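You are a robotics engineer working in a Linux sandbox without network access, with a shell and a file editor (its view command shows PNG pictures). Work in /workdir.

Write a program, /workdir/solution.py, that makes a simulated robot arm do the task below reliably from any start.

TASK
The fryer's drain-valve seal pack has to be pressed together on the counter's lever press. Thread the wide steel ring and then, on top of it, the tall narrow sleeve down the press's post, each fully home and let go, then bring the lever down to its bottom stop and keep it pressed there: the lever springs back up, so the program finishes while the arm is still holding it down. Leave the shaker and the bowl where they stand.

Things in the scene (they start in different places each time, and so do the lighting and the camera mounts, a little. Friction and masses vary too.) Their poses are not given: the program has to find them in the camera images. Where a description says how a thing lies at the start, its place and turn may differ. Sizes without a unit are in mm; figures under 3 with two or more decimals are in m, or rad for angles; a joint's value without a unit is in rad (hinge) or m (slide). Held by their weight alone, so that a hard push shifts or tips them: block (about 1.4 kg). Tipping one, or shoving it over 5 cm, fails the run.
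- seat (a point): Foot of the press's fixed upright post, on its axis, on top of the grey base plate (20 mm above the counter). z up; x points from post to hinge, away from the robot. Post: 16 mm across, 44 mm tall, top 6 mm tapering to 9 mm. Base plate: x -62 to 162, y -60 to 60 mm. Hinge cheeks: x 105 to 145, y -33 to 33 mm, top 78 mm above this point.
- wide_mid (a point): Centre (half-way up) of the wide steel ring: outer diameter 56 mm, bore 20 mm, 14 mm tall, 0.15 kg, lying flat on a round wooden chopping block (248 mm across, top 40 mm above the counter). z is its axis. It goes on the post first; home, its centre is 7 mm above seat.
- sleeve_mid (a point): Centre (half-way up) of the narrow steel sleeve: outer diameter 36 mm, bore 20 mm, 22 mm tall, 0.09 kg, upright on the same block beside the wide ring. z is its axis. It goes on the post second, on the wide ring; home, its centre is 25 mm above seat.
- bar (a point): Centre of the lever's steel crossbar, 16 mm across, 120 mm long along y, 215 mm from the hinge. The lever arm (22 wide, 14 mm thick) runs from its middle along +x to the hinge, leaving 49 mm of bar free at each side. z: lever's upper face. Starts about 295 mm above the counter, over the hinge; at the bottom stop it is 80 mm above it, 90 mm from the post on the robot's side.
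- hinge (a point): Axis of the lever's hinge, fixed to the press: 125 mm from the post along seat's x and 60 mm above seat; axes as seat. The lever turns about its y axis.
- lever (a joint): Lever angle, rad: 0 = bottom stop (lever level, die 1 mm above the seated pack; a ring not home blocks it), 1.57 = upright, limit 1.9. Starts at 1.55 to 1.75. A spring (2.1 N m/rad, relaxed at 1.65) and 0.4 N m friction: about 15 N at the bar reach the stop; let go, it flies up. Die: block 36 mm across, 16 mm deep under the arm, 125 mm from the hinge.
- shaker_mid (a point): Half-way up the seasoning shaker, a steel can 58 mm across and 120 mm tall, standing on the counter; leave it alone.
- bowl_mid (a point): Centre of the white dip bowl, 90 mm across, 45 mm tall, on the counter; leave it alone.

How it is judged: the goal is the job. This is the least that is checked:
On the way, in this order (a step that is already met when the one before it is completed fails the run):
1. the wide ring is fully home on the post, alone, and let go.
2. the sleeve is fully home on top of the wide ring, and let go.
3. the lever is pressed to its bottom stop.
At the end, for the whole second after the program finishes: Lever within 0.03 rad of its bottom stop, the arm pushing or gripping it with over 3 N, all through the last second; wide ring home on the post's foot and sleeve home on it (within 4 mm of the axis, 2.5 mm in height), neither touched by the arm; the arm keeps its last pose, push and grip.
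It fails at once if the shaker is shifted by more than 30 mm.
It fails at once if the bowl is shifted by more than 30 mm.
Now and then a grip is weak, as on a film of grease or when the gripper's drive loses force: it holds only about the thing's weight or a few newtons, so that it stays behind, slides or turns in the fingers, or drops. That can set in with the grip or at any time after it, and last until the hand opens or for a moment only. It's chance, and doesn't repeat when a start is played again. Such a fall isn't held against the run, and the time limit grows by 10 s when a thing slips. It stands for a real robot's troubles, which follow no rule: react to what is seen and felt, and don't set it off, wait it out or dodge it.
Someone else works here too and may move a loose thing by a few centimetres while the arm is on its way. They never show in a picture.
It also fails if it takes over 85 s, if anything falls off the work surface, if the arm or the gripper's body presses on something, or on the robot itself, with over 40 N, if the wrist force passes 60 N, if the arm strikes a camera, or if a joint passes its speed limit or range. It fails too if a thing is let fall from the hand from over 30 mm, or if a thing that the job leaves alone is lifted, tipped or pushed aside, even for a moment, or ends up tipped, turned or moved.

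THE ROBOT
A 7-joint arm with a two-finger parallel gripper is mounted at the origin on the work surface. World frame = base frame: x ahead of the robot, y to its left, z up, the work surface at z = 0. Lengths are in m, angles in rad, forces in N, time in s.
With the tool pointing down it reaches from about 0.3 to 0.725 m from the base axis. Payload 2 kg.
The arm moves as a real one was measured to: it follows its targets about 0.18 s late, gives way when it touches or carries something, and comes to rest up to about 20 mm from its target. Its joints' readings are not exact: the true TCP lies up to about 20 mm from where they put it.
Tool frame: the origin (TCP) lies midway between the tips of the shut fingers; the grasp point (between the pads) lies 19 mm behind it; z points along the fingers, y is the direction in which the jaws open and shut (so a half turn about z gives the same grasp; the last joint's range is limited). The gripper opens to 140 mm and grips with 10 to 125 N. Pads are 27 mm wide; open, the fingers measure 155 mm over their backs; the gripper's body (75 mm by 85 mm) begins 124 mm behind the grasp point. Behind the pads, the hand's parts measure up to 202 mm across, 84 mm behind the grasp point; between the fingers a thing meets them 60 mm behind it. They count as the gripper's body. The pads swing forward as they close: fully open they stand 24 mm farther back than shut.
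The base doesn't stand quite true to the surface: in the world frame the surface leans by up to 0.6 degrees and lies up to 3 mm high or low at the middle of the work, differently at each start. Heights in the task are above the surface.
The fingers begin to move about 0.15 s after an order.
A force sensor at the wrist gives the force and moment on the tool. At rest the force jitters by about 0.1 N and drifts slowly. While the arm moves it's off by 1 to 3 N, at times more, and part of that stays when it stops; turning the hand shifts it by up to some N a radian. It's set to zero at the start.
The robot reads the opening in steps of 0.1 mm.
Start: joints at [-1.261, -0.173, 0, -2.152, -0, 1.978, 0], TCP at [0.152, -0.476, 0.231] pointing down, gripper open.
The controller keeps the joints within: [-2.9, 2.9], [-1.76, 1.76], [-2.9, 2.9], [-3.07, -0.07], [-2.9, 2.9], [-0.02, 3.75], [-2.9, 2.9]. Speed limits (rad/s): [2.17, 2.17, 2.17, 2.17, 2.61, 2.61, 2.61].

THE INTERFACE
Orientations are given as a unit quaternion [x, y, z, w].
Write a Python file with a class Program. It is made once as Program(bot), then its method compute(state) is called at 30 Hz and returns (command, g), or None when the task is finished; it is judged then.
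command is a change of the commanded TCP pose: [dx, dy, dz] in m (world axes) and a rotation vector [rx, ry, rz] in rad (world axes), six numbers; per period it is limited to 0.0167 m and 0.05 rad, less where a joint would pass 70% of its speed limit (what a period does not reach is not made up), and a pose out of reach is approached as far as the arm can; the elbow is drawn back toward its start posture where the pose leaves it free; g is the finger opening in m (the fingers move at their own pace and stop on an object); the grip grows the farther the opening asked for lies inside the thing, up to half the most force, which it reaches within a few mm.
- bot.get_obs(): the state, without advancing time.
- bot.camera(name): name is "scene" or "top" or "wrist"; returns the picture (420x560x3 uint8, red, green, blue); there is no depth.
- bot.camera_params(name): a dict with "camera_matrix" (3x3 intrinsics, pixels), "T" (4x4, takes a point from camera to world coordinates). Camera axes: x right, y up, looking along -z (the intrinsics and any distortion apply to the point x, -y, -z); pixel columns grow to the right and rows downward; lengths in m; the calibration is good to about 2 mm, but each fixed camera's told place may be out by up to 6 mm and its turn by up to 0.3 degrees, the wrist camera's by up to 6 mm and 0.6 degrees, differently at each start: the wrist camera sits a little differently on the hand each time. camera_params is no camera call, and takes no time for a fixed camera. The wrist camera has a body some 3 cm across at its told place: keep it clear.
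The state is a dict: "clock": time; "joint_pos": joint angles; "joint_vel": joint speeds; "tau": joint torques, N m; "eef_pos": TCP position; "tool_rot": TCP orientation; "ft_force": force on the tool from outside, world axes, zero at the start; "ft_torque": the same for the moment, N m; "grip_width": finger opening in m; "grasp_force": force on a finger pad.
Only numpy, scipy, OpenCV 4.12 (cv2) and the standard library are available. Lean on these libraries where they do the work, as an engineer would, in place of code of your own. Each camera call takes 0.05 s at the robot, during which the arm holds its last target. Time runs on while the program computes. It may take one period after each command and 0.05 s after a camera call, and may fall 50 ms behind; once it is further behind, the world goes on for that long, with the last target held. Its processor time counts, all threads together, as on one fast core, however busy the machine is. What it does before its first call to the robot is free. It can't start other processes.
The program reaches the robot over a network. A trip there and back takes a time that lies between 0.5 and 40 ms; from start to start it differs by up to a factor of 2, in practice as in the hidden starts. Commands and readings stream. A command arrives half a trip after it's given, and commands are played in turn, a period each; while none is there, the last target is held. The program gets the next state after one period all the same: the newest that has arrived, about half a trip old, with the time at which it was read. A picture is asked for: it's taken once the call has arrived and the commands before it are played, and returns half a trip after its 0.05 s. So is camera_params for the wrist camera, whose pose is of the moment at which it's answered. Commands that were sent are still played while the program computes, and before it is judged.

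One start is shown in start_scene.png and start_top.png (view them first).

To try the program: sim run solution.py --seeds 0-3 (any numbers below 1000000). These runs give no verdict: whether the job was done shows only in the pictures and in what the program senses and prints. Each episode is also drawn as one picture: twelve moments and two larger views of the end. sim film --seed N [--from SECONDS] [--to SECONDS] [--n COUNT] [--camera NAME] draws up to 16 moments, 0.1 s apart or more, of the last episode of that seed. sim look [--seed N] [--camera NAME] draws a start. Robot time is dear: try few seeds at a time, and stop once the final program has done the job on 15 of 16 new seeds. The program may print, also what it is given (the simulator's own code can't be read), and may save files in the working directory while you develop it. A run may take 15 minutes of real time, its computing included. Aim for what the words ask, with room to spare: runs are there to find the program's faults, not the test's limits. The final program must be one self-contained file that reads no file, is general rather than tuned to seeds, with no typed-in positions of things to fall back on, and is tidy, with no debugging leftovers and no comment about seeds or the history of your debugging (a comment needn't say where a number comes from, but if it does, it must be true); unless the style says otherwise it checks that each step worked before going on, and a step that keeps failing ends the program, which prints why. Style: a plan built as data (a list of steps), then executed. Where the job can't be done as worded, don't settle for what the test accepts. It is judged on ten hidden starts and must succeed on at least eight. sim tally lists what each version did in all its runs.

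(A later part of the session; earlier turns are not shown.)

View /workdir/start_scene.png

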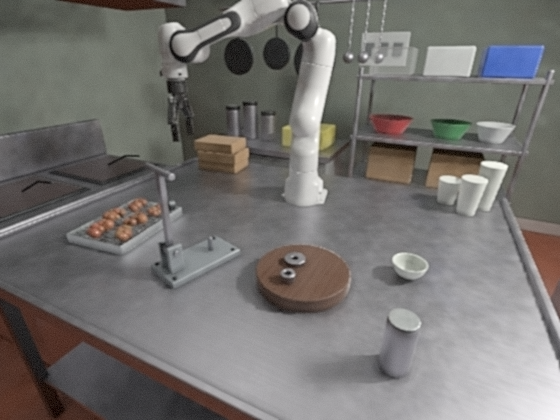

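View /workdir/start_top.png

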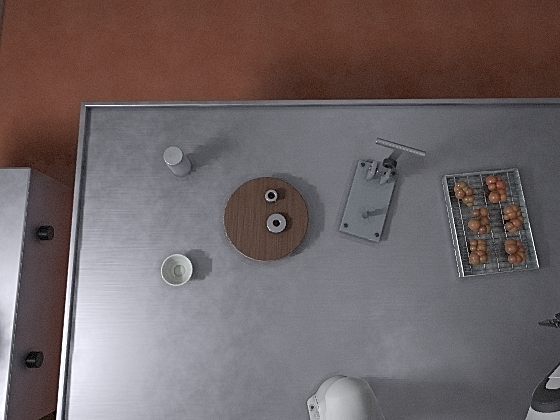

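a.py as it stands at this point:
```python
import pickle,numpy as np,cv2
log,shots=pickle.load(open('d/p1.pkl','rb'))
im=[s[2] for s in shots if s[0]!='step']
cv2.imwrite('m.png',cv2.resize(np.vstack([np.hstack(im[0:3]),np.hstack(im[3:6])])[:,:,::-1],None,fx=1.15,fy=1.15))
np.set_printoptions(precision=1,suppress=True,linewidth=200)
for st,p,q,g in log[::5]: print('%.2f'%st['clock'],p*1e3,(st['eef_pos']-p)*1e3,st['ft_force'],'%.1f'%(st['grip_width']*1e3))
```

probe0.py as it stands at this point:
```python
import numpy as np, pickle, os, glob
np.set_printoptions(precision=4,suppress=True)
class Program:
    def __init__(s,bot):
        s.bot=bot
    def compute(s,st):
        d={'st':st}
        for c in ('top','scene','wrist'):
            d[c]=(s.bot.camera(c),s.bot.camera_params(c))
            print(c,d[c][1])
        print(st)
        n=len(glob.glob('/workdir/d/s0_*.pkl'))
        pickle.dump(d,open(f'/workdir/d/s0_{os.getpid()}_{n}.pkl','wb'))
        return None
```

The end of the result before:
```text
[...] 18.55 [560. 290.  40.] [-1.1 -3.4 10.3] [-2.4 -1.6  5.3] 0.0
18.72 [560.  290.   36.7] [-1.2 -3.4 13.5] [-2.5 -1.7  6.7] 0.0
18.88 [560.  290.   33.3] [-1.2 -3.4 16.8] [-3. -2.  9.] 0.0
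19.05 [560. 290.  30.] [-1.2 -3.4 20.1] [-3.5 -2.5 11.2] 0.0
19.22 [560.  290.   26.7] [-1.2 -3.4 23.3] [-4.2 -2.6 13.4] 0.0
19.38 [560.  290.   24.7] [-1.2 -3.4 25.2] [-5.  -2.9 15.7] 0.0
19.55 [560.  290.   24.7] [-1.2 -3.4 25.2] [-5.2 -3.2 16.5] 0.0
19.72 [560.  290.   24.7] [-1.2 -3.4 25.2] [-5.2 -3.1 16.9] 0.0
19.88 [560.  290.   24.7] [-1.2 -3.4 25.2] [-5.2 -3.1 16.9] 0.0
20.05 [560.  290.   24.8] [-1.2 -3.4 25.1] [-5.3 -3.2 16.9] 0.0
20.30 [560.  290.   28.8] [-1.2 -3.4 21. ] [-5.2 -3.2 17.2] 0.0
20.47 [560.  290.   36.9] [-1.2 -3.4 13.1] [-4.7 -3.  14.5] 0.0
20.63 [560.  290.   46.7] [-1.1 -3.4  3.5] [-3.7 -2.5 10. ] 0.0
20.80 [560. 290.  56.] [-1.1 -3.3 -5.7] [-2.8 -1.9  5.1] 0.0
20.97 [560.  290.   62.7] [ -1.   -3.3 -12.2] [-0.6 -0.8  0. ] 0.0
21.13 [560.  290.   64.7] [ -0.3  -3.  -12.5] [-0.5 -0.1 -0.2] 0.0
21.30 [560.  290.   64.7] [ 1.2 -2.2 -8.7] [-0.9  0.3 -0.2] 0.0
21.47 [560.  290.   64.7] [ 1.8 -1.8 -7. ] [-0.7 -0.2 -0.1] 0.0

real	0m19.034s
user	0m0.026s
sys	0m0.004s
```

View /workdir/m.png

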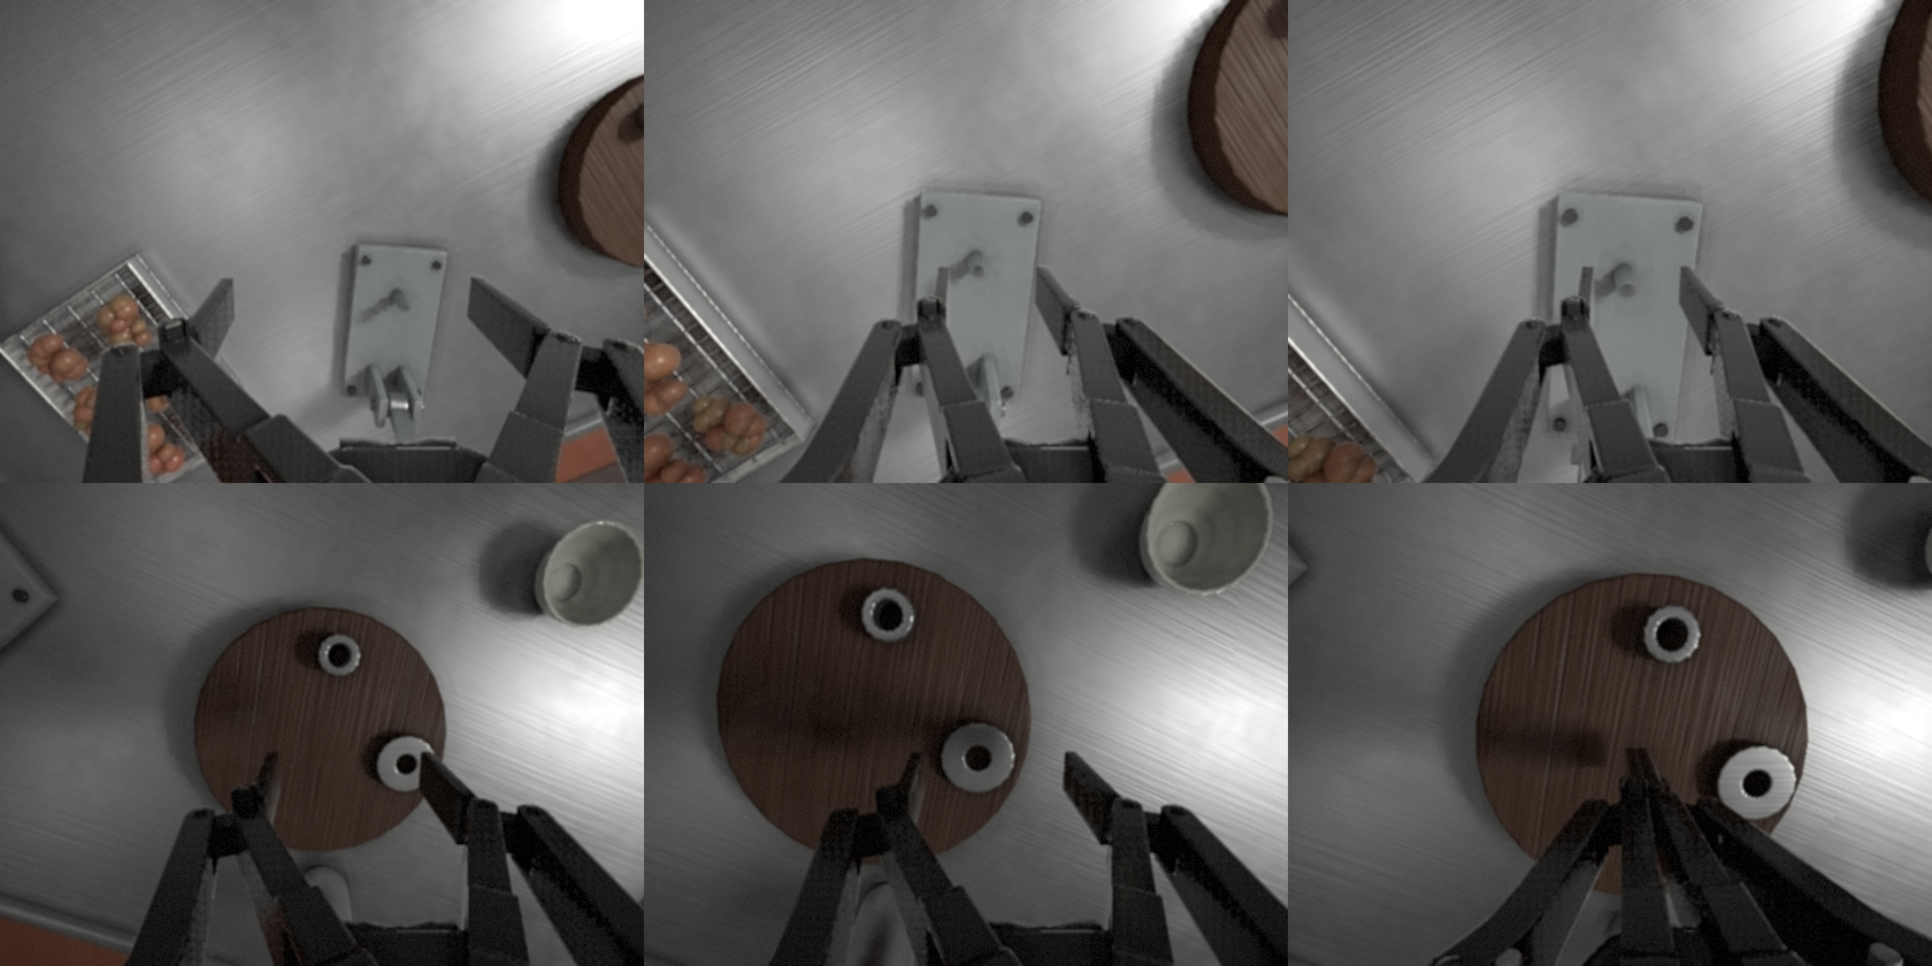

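```bash
cd /workdir; cat > a.py <<'E'
import pickle,numpy as np,cv2
log,shots=pickle.load(open('d/p1.pkl','rb'))
S={s[0]:s for s in shots}
def crop(n,x,y,w,h,k): 
    a=S[n][2][y:y+h,x:x+w].astype(float); a=(a/a.max())**0.7*255
    return cv2.resize(a.astype(np.uint8),None,fx=k,fy=k,interpolation=cv2.INTER_CUBIC)
r1=np.hstack([crop('far',280,195,125,175,4),crop('p130',220,155,125,175,4),crop('p70',225,155,150,175,4)])
r2=np.hstack([crop('b100',170,75,80,80,5),crop('b100',250,200,80,80,5),crop('shut',295,92,80,80,5),crop('shut',368,220,80,80,5)])
cv2.imwrite('m.png',np.vstack([r1,r2])[:,:,::-1])
E
python a.py
```

View /workdir/m.png

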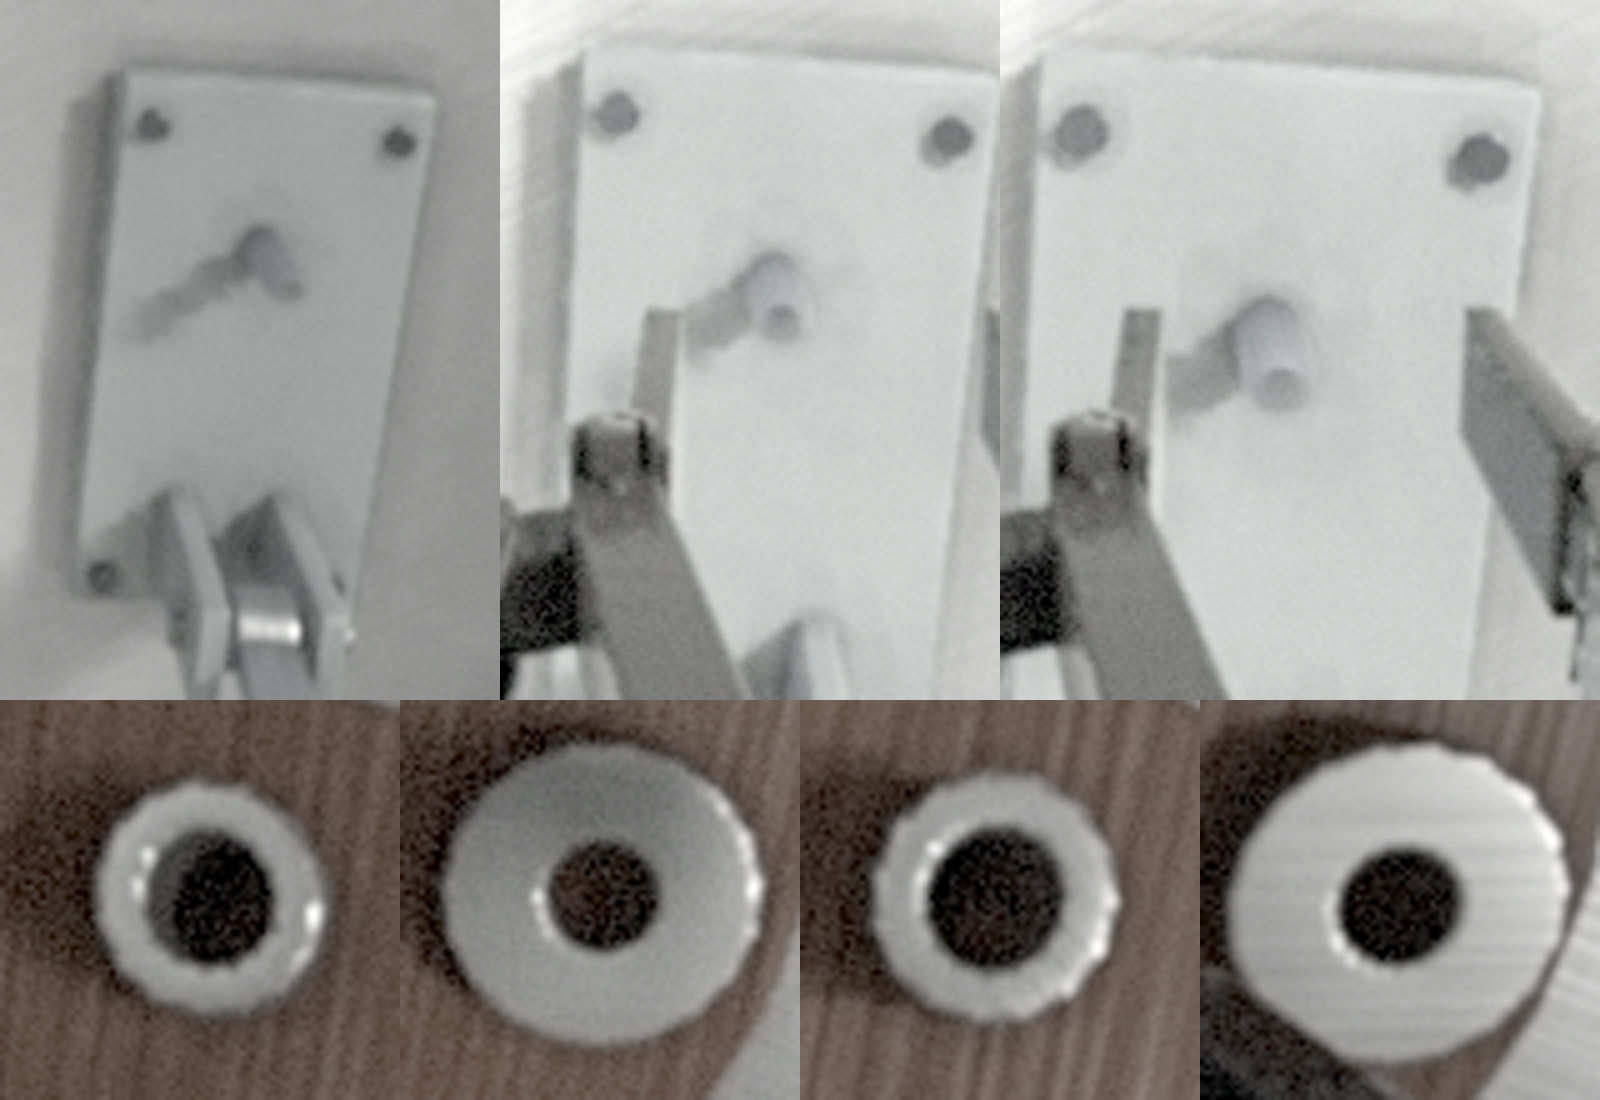

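```bash
cd /workdir; cat > a.py <<'E'
import pickle,numpy as np,cv2
from scipy.optimize import least_squares
from scipy.spatial.transform import Rotation as R
np.set_printoptions(precision=4,suppress=True)
log,shots=pickle.load(open('d/p1.pkl','rb'))
S={s[0]:s for s in shots}
def proj(P,X):
    K=P['camera_matrix'];c=(X-P['T'][:3,3])@P['T'][:3,:3]
    return np.stack([K[0,2]+K[0,0]*c[...,0]/-c[...,2],K[1,2]+K[1,1]*c[...,1]/c[...,2]],-1)
org={'far':(280,195,0),'p130':(220,155,500),'p70':(225,155,1000)}
obs={'far':dict(c0=(126,68),c1=(436,94),s0=(152,125),s1=(399,142),s2=(102,576),tip=(288,287),c2=(78,596)),
'p130':dict(c0=(586,48),c1=(1000,75),s0=(618,113),s1=(951,136),tip=(781,319)),
'p70':dict(c0=(1045,52),c1=(1541,87),s0=(1082,130),s1=(1484,158),tip=(1279,388))}
def res(v):
    a,b,c,h=v[:4];out=[]
    M=dict(c0=(-.062,-.06,0),c1=(-.062,.06,0),c2=(.162,-.06,0),s0=(a,-b,h),s1=(a,b,h),s2=(c,-b,h),tip=(0,0,.044))
    for i,(n,o) in enumerate(obs.items()):
        w=v[7+3*i:10+3*i]
        for k,p in o.items():
            uv=np.array([org[n][0]+(p[0]-org[n][2]+.5)/4-.5,org[n][1]+(p[1]+.5)/4-.5])
            out+=list(proj(S[n][3],w+R.from_euler('xyz',v[4:7]).apply(M[k]))-uv)
    return np.r_[out,(h-.003)/.002]
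r=least_squares(res,[-.05,.048,.15,.003,0,0,-.5]+[.545,-.07,.02]*3);print(r.x,r.fun)
for n in obs:
    st=S[n][1];T=np.eye(4);T[:3,:3]=R.from_quat(st['tool_rot']).as_matrix();T[:3,3]=st['eef_pos'];print((np.linalg.inv(T)@S[n][3]['T'])[:3].ravel())
E
python a.py
```

```text
[-0.0446  0.0479  0.1517  0.0022  0.0071 -0.019  -0.5454  0.5528 -0.0867
  0.0257  0.5553 -0.0833  0.0219  0.555  -0.0811  0.0239] [-0.7319  1.7403  0.6338  0.4567 -0.1908 -0.486   0.7717 -0.635   0.5468
  0.0568  0.2193 -0.3615 -1.3372 -0.8321 -1.1635  0.2238  0.0154  0.6411
  0.5233  0.1251  0.4997  0.004   0.1212 -0.9074 -1.7826  0.484   0.3836
  0.5071  0.6271  0.4429  0.3901  0.3317  0.3508 -1.5776 -0.3755]
[-0.0005 -0.9711 -0.2388 -0.0803 -1.      0.0003  0.0008  0.0181 -0.0007
  0.2388 -0.9711 -0.2245]
[-0.0005 -0.971  -0.2389 -0.0802 -1.      0.0004  0.0005  0.0182 -0.0004
  0.2389 -0.971  -0.2244]
[-0.0003 -0.971  -0.239  -0.0802 -1.      0.0003  0.0002  0.0183 -0.0002
  0.239  -0.971  -0.2244]
```

```bash
cd /workdir; sed -i 's/c0=(-.062,-.06,0),c1=(-.062,.06,0)/c0=(-.062,-.06,-.02),c1=(-.062,.06,-.02)/' a.py; python a.py | head -6
cat >> a.py <<'E'
# overlay with hypothesis, screws only
ims=[]
for n,o in obs.items():
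    M=dict(s0=(-.05,-.048,.003),s1=(-.05,.048,.003),s2=(.15,-.048,.003))
    def f(v):
        return np.concatenate([proj(S[n][3],v[:3]+R.from_euler('z',v[3]).apply(M[k]))-[org[n][0]+(p[0]-org[n][2]+.5)/4-.5,org[n][1]+(p[1]+.5)/4-.5] for k,p in o.items() if k in M])
    r=least_squares(f,[.55,-.08,.02,-.5]);v=r.x;print(n,v,r.fun)
    im=cv2.resize(S[n][2],None,fx=4,fy=4,interpolation=cv2.INTER_CUBIC); im=cv2.convertScaleAbs(im,alpha=1.4)
    for X in [(0,0,0),(0,0,.044),(.15,.048,.003),(.15,-.048,.003)]+[(x,y,z) for x in (-.062,.162) for y in (-.06,.06) for z in (0,-.02)]:
        p=(proj(S[n][3],v[:3]+R.from_euler('z',v[3]).apply(X))+.5)*4-.5
        cv2.circle(im,tuple(int(round(a)) for a in p),3,(255,0,0),-1)
    ims.append(im[600:1560,org[n][0]*4-40:org[n][0]*4+600])
cv2.imwrite('m.png',np.hstack(ims)[:,:,::-1])
E
python a.py | tail -3
```

View /workdir/m.png

```text
[-0.0451  0.047   0.1505  0.0001  0.043  -0.0413 -0.5487  0.5559 -0.0863
  0.0249  0.5543 -0.0832  0.0334  0.5539 -0.081   0.0347] [-0.8191 -0.202  -2.5123 -0.8808  1.1226 -0.2757  0.7832  0.2293  1.8178
  0.1895  0.1644  0.3297 -0.5784  0.6176  0.4864 -0.7709 -1.0316 -0.0076
  0.6901 -0.2283  1.1591  0.2693 -1.1921  0.6278  0.5072 -0.8201 -1.4307
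 -0.4539  0.752  -0.1112  1.4566  0.5828 -1.1673  0.6383 -1.4479]
[-0.0005 -0.9711 -0.2388 -0.0803 -1.      0.0003  0.0008  0.0181 -0.0007
far [ 0.56   -0.0899  0.019  -0.5482] [-0.1046  0.1101  0.1285 -0.0388 -0.0257 -0.0791]
p130 [ 0.5596 -0.0866  0.0198 -0.5477] [-0. -0.  0.  0.]
p70 [ 0.559  -0.0842  0.0224 -0.5473] [ 0.  0.  0. -0.]
```

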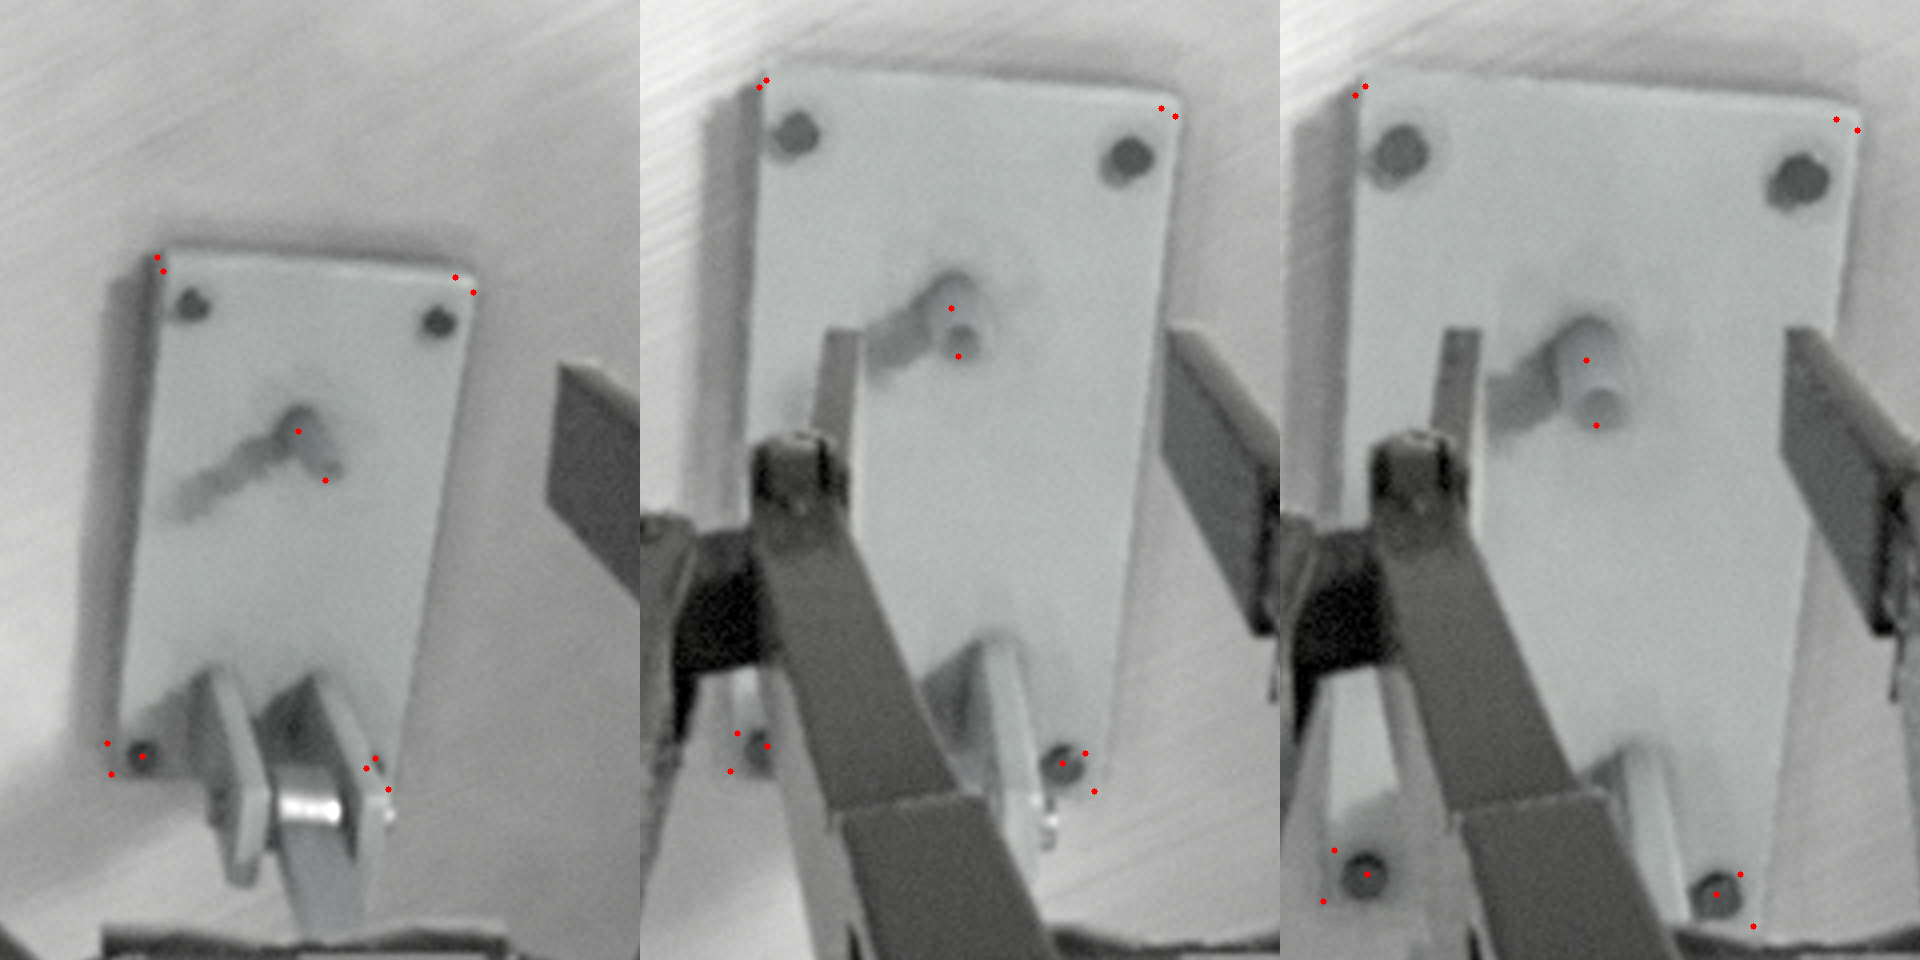

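```bash
cd /workdir; sed -i '/print/d' probe0.py; sim run probe0.py --seeds 2-13 | tail -1
cat > v.py <<'E'
import numpy as np,cv2
from scipy import ndimage as ndi
class View:
    def __init__(s,img,P):
        s.rgb=img; s.K=np.array(P['camera_matrix']); s.T=np.array(P['T'])
        s.log=np.log(cv2.cvtColor(img,cv2.COLOR_RGB2GRAY).astype(np.float32)+12)
    def project(s,X):
        c=(X-s.T[:3,3])@s.T[:3,:3];K=s.K
        return np.stack([K[0,2]-K[0,0]*c[...,0]/c[...,2],K[1,2]+K[1,1]*c[...,1]/c[...,2]],-1)
    def sample(s,X,img=None):
        uv=s.project(X).astype(np.float32)
        return cv2.remap(s.log if img is None else img,uv[...,0],uv[...,1],cv2.INTER_CUBIC,borderMode=cv2.BORDER_REPLICATE)
    def plane(s,lo,hi,z,res):
        x,y=np.meshgrid(np.arange(lo[0],hi[0],res),np.arange(lo[1],hi[1],res),indexing='ij')
        return np.stack([x,y,np.full_like(x,z)],-1)
E
cat > a.py <<'E'
import pickle,glob
from v import *
np.set_printoptions(precision=1,suppress=True)
ims=[]
for f in sorted(glob.glob('d/s0_*'),key=lambda f:int(f.split('_')[-1][:-4])):
    d=pickle.load(open(f,'rb'));v=View(*d['top'])
    X=v.plane((.25,-.4),(.85,.6),.022,.002)
    ims.append(v.sample(X,v.rgb)[::-1,::-1])
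    g=v.sample(X); dog=cv2.GaussianBlur(g,(0,0),4)-cv2.GaussianBlur(g,(0,0),1.5)
cv2.imwrite('m.png',np.vstack([np.hstack((ims+[ims[0]*0]*2)[i:i+4]) for i in range(0,16,4)])[:,:,::-1])
E
python a.py
```

View /workdir/m.png

```text
12 run
```

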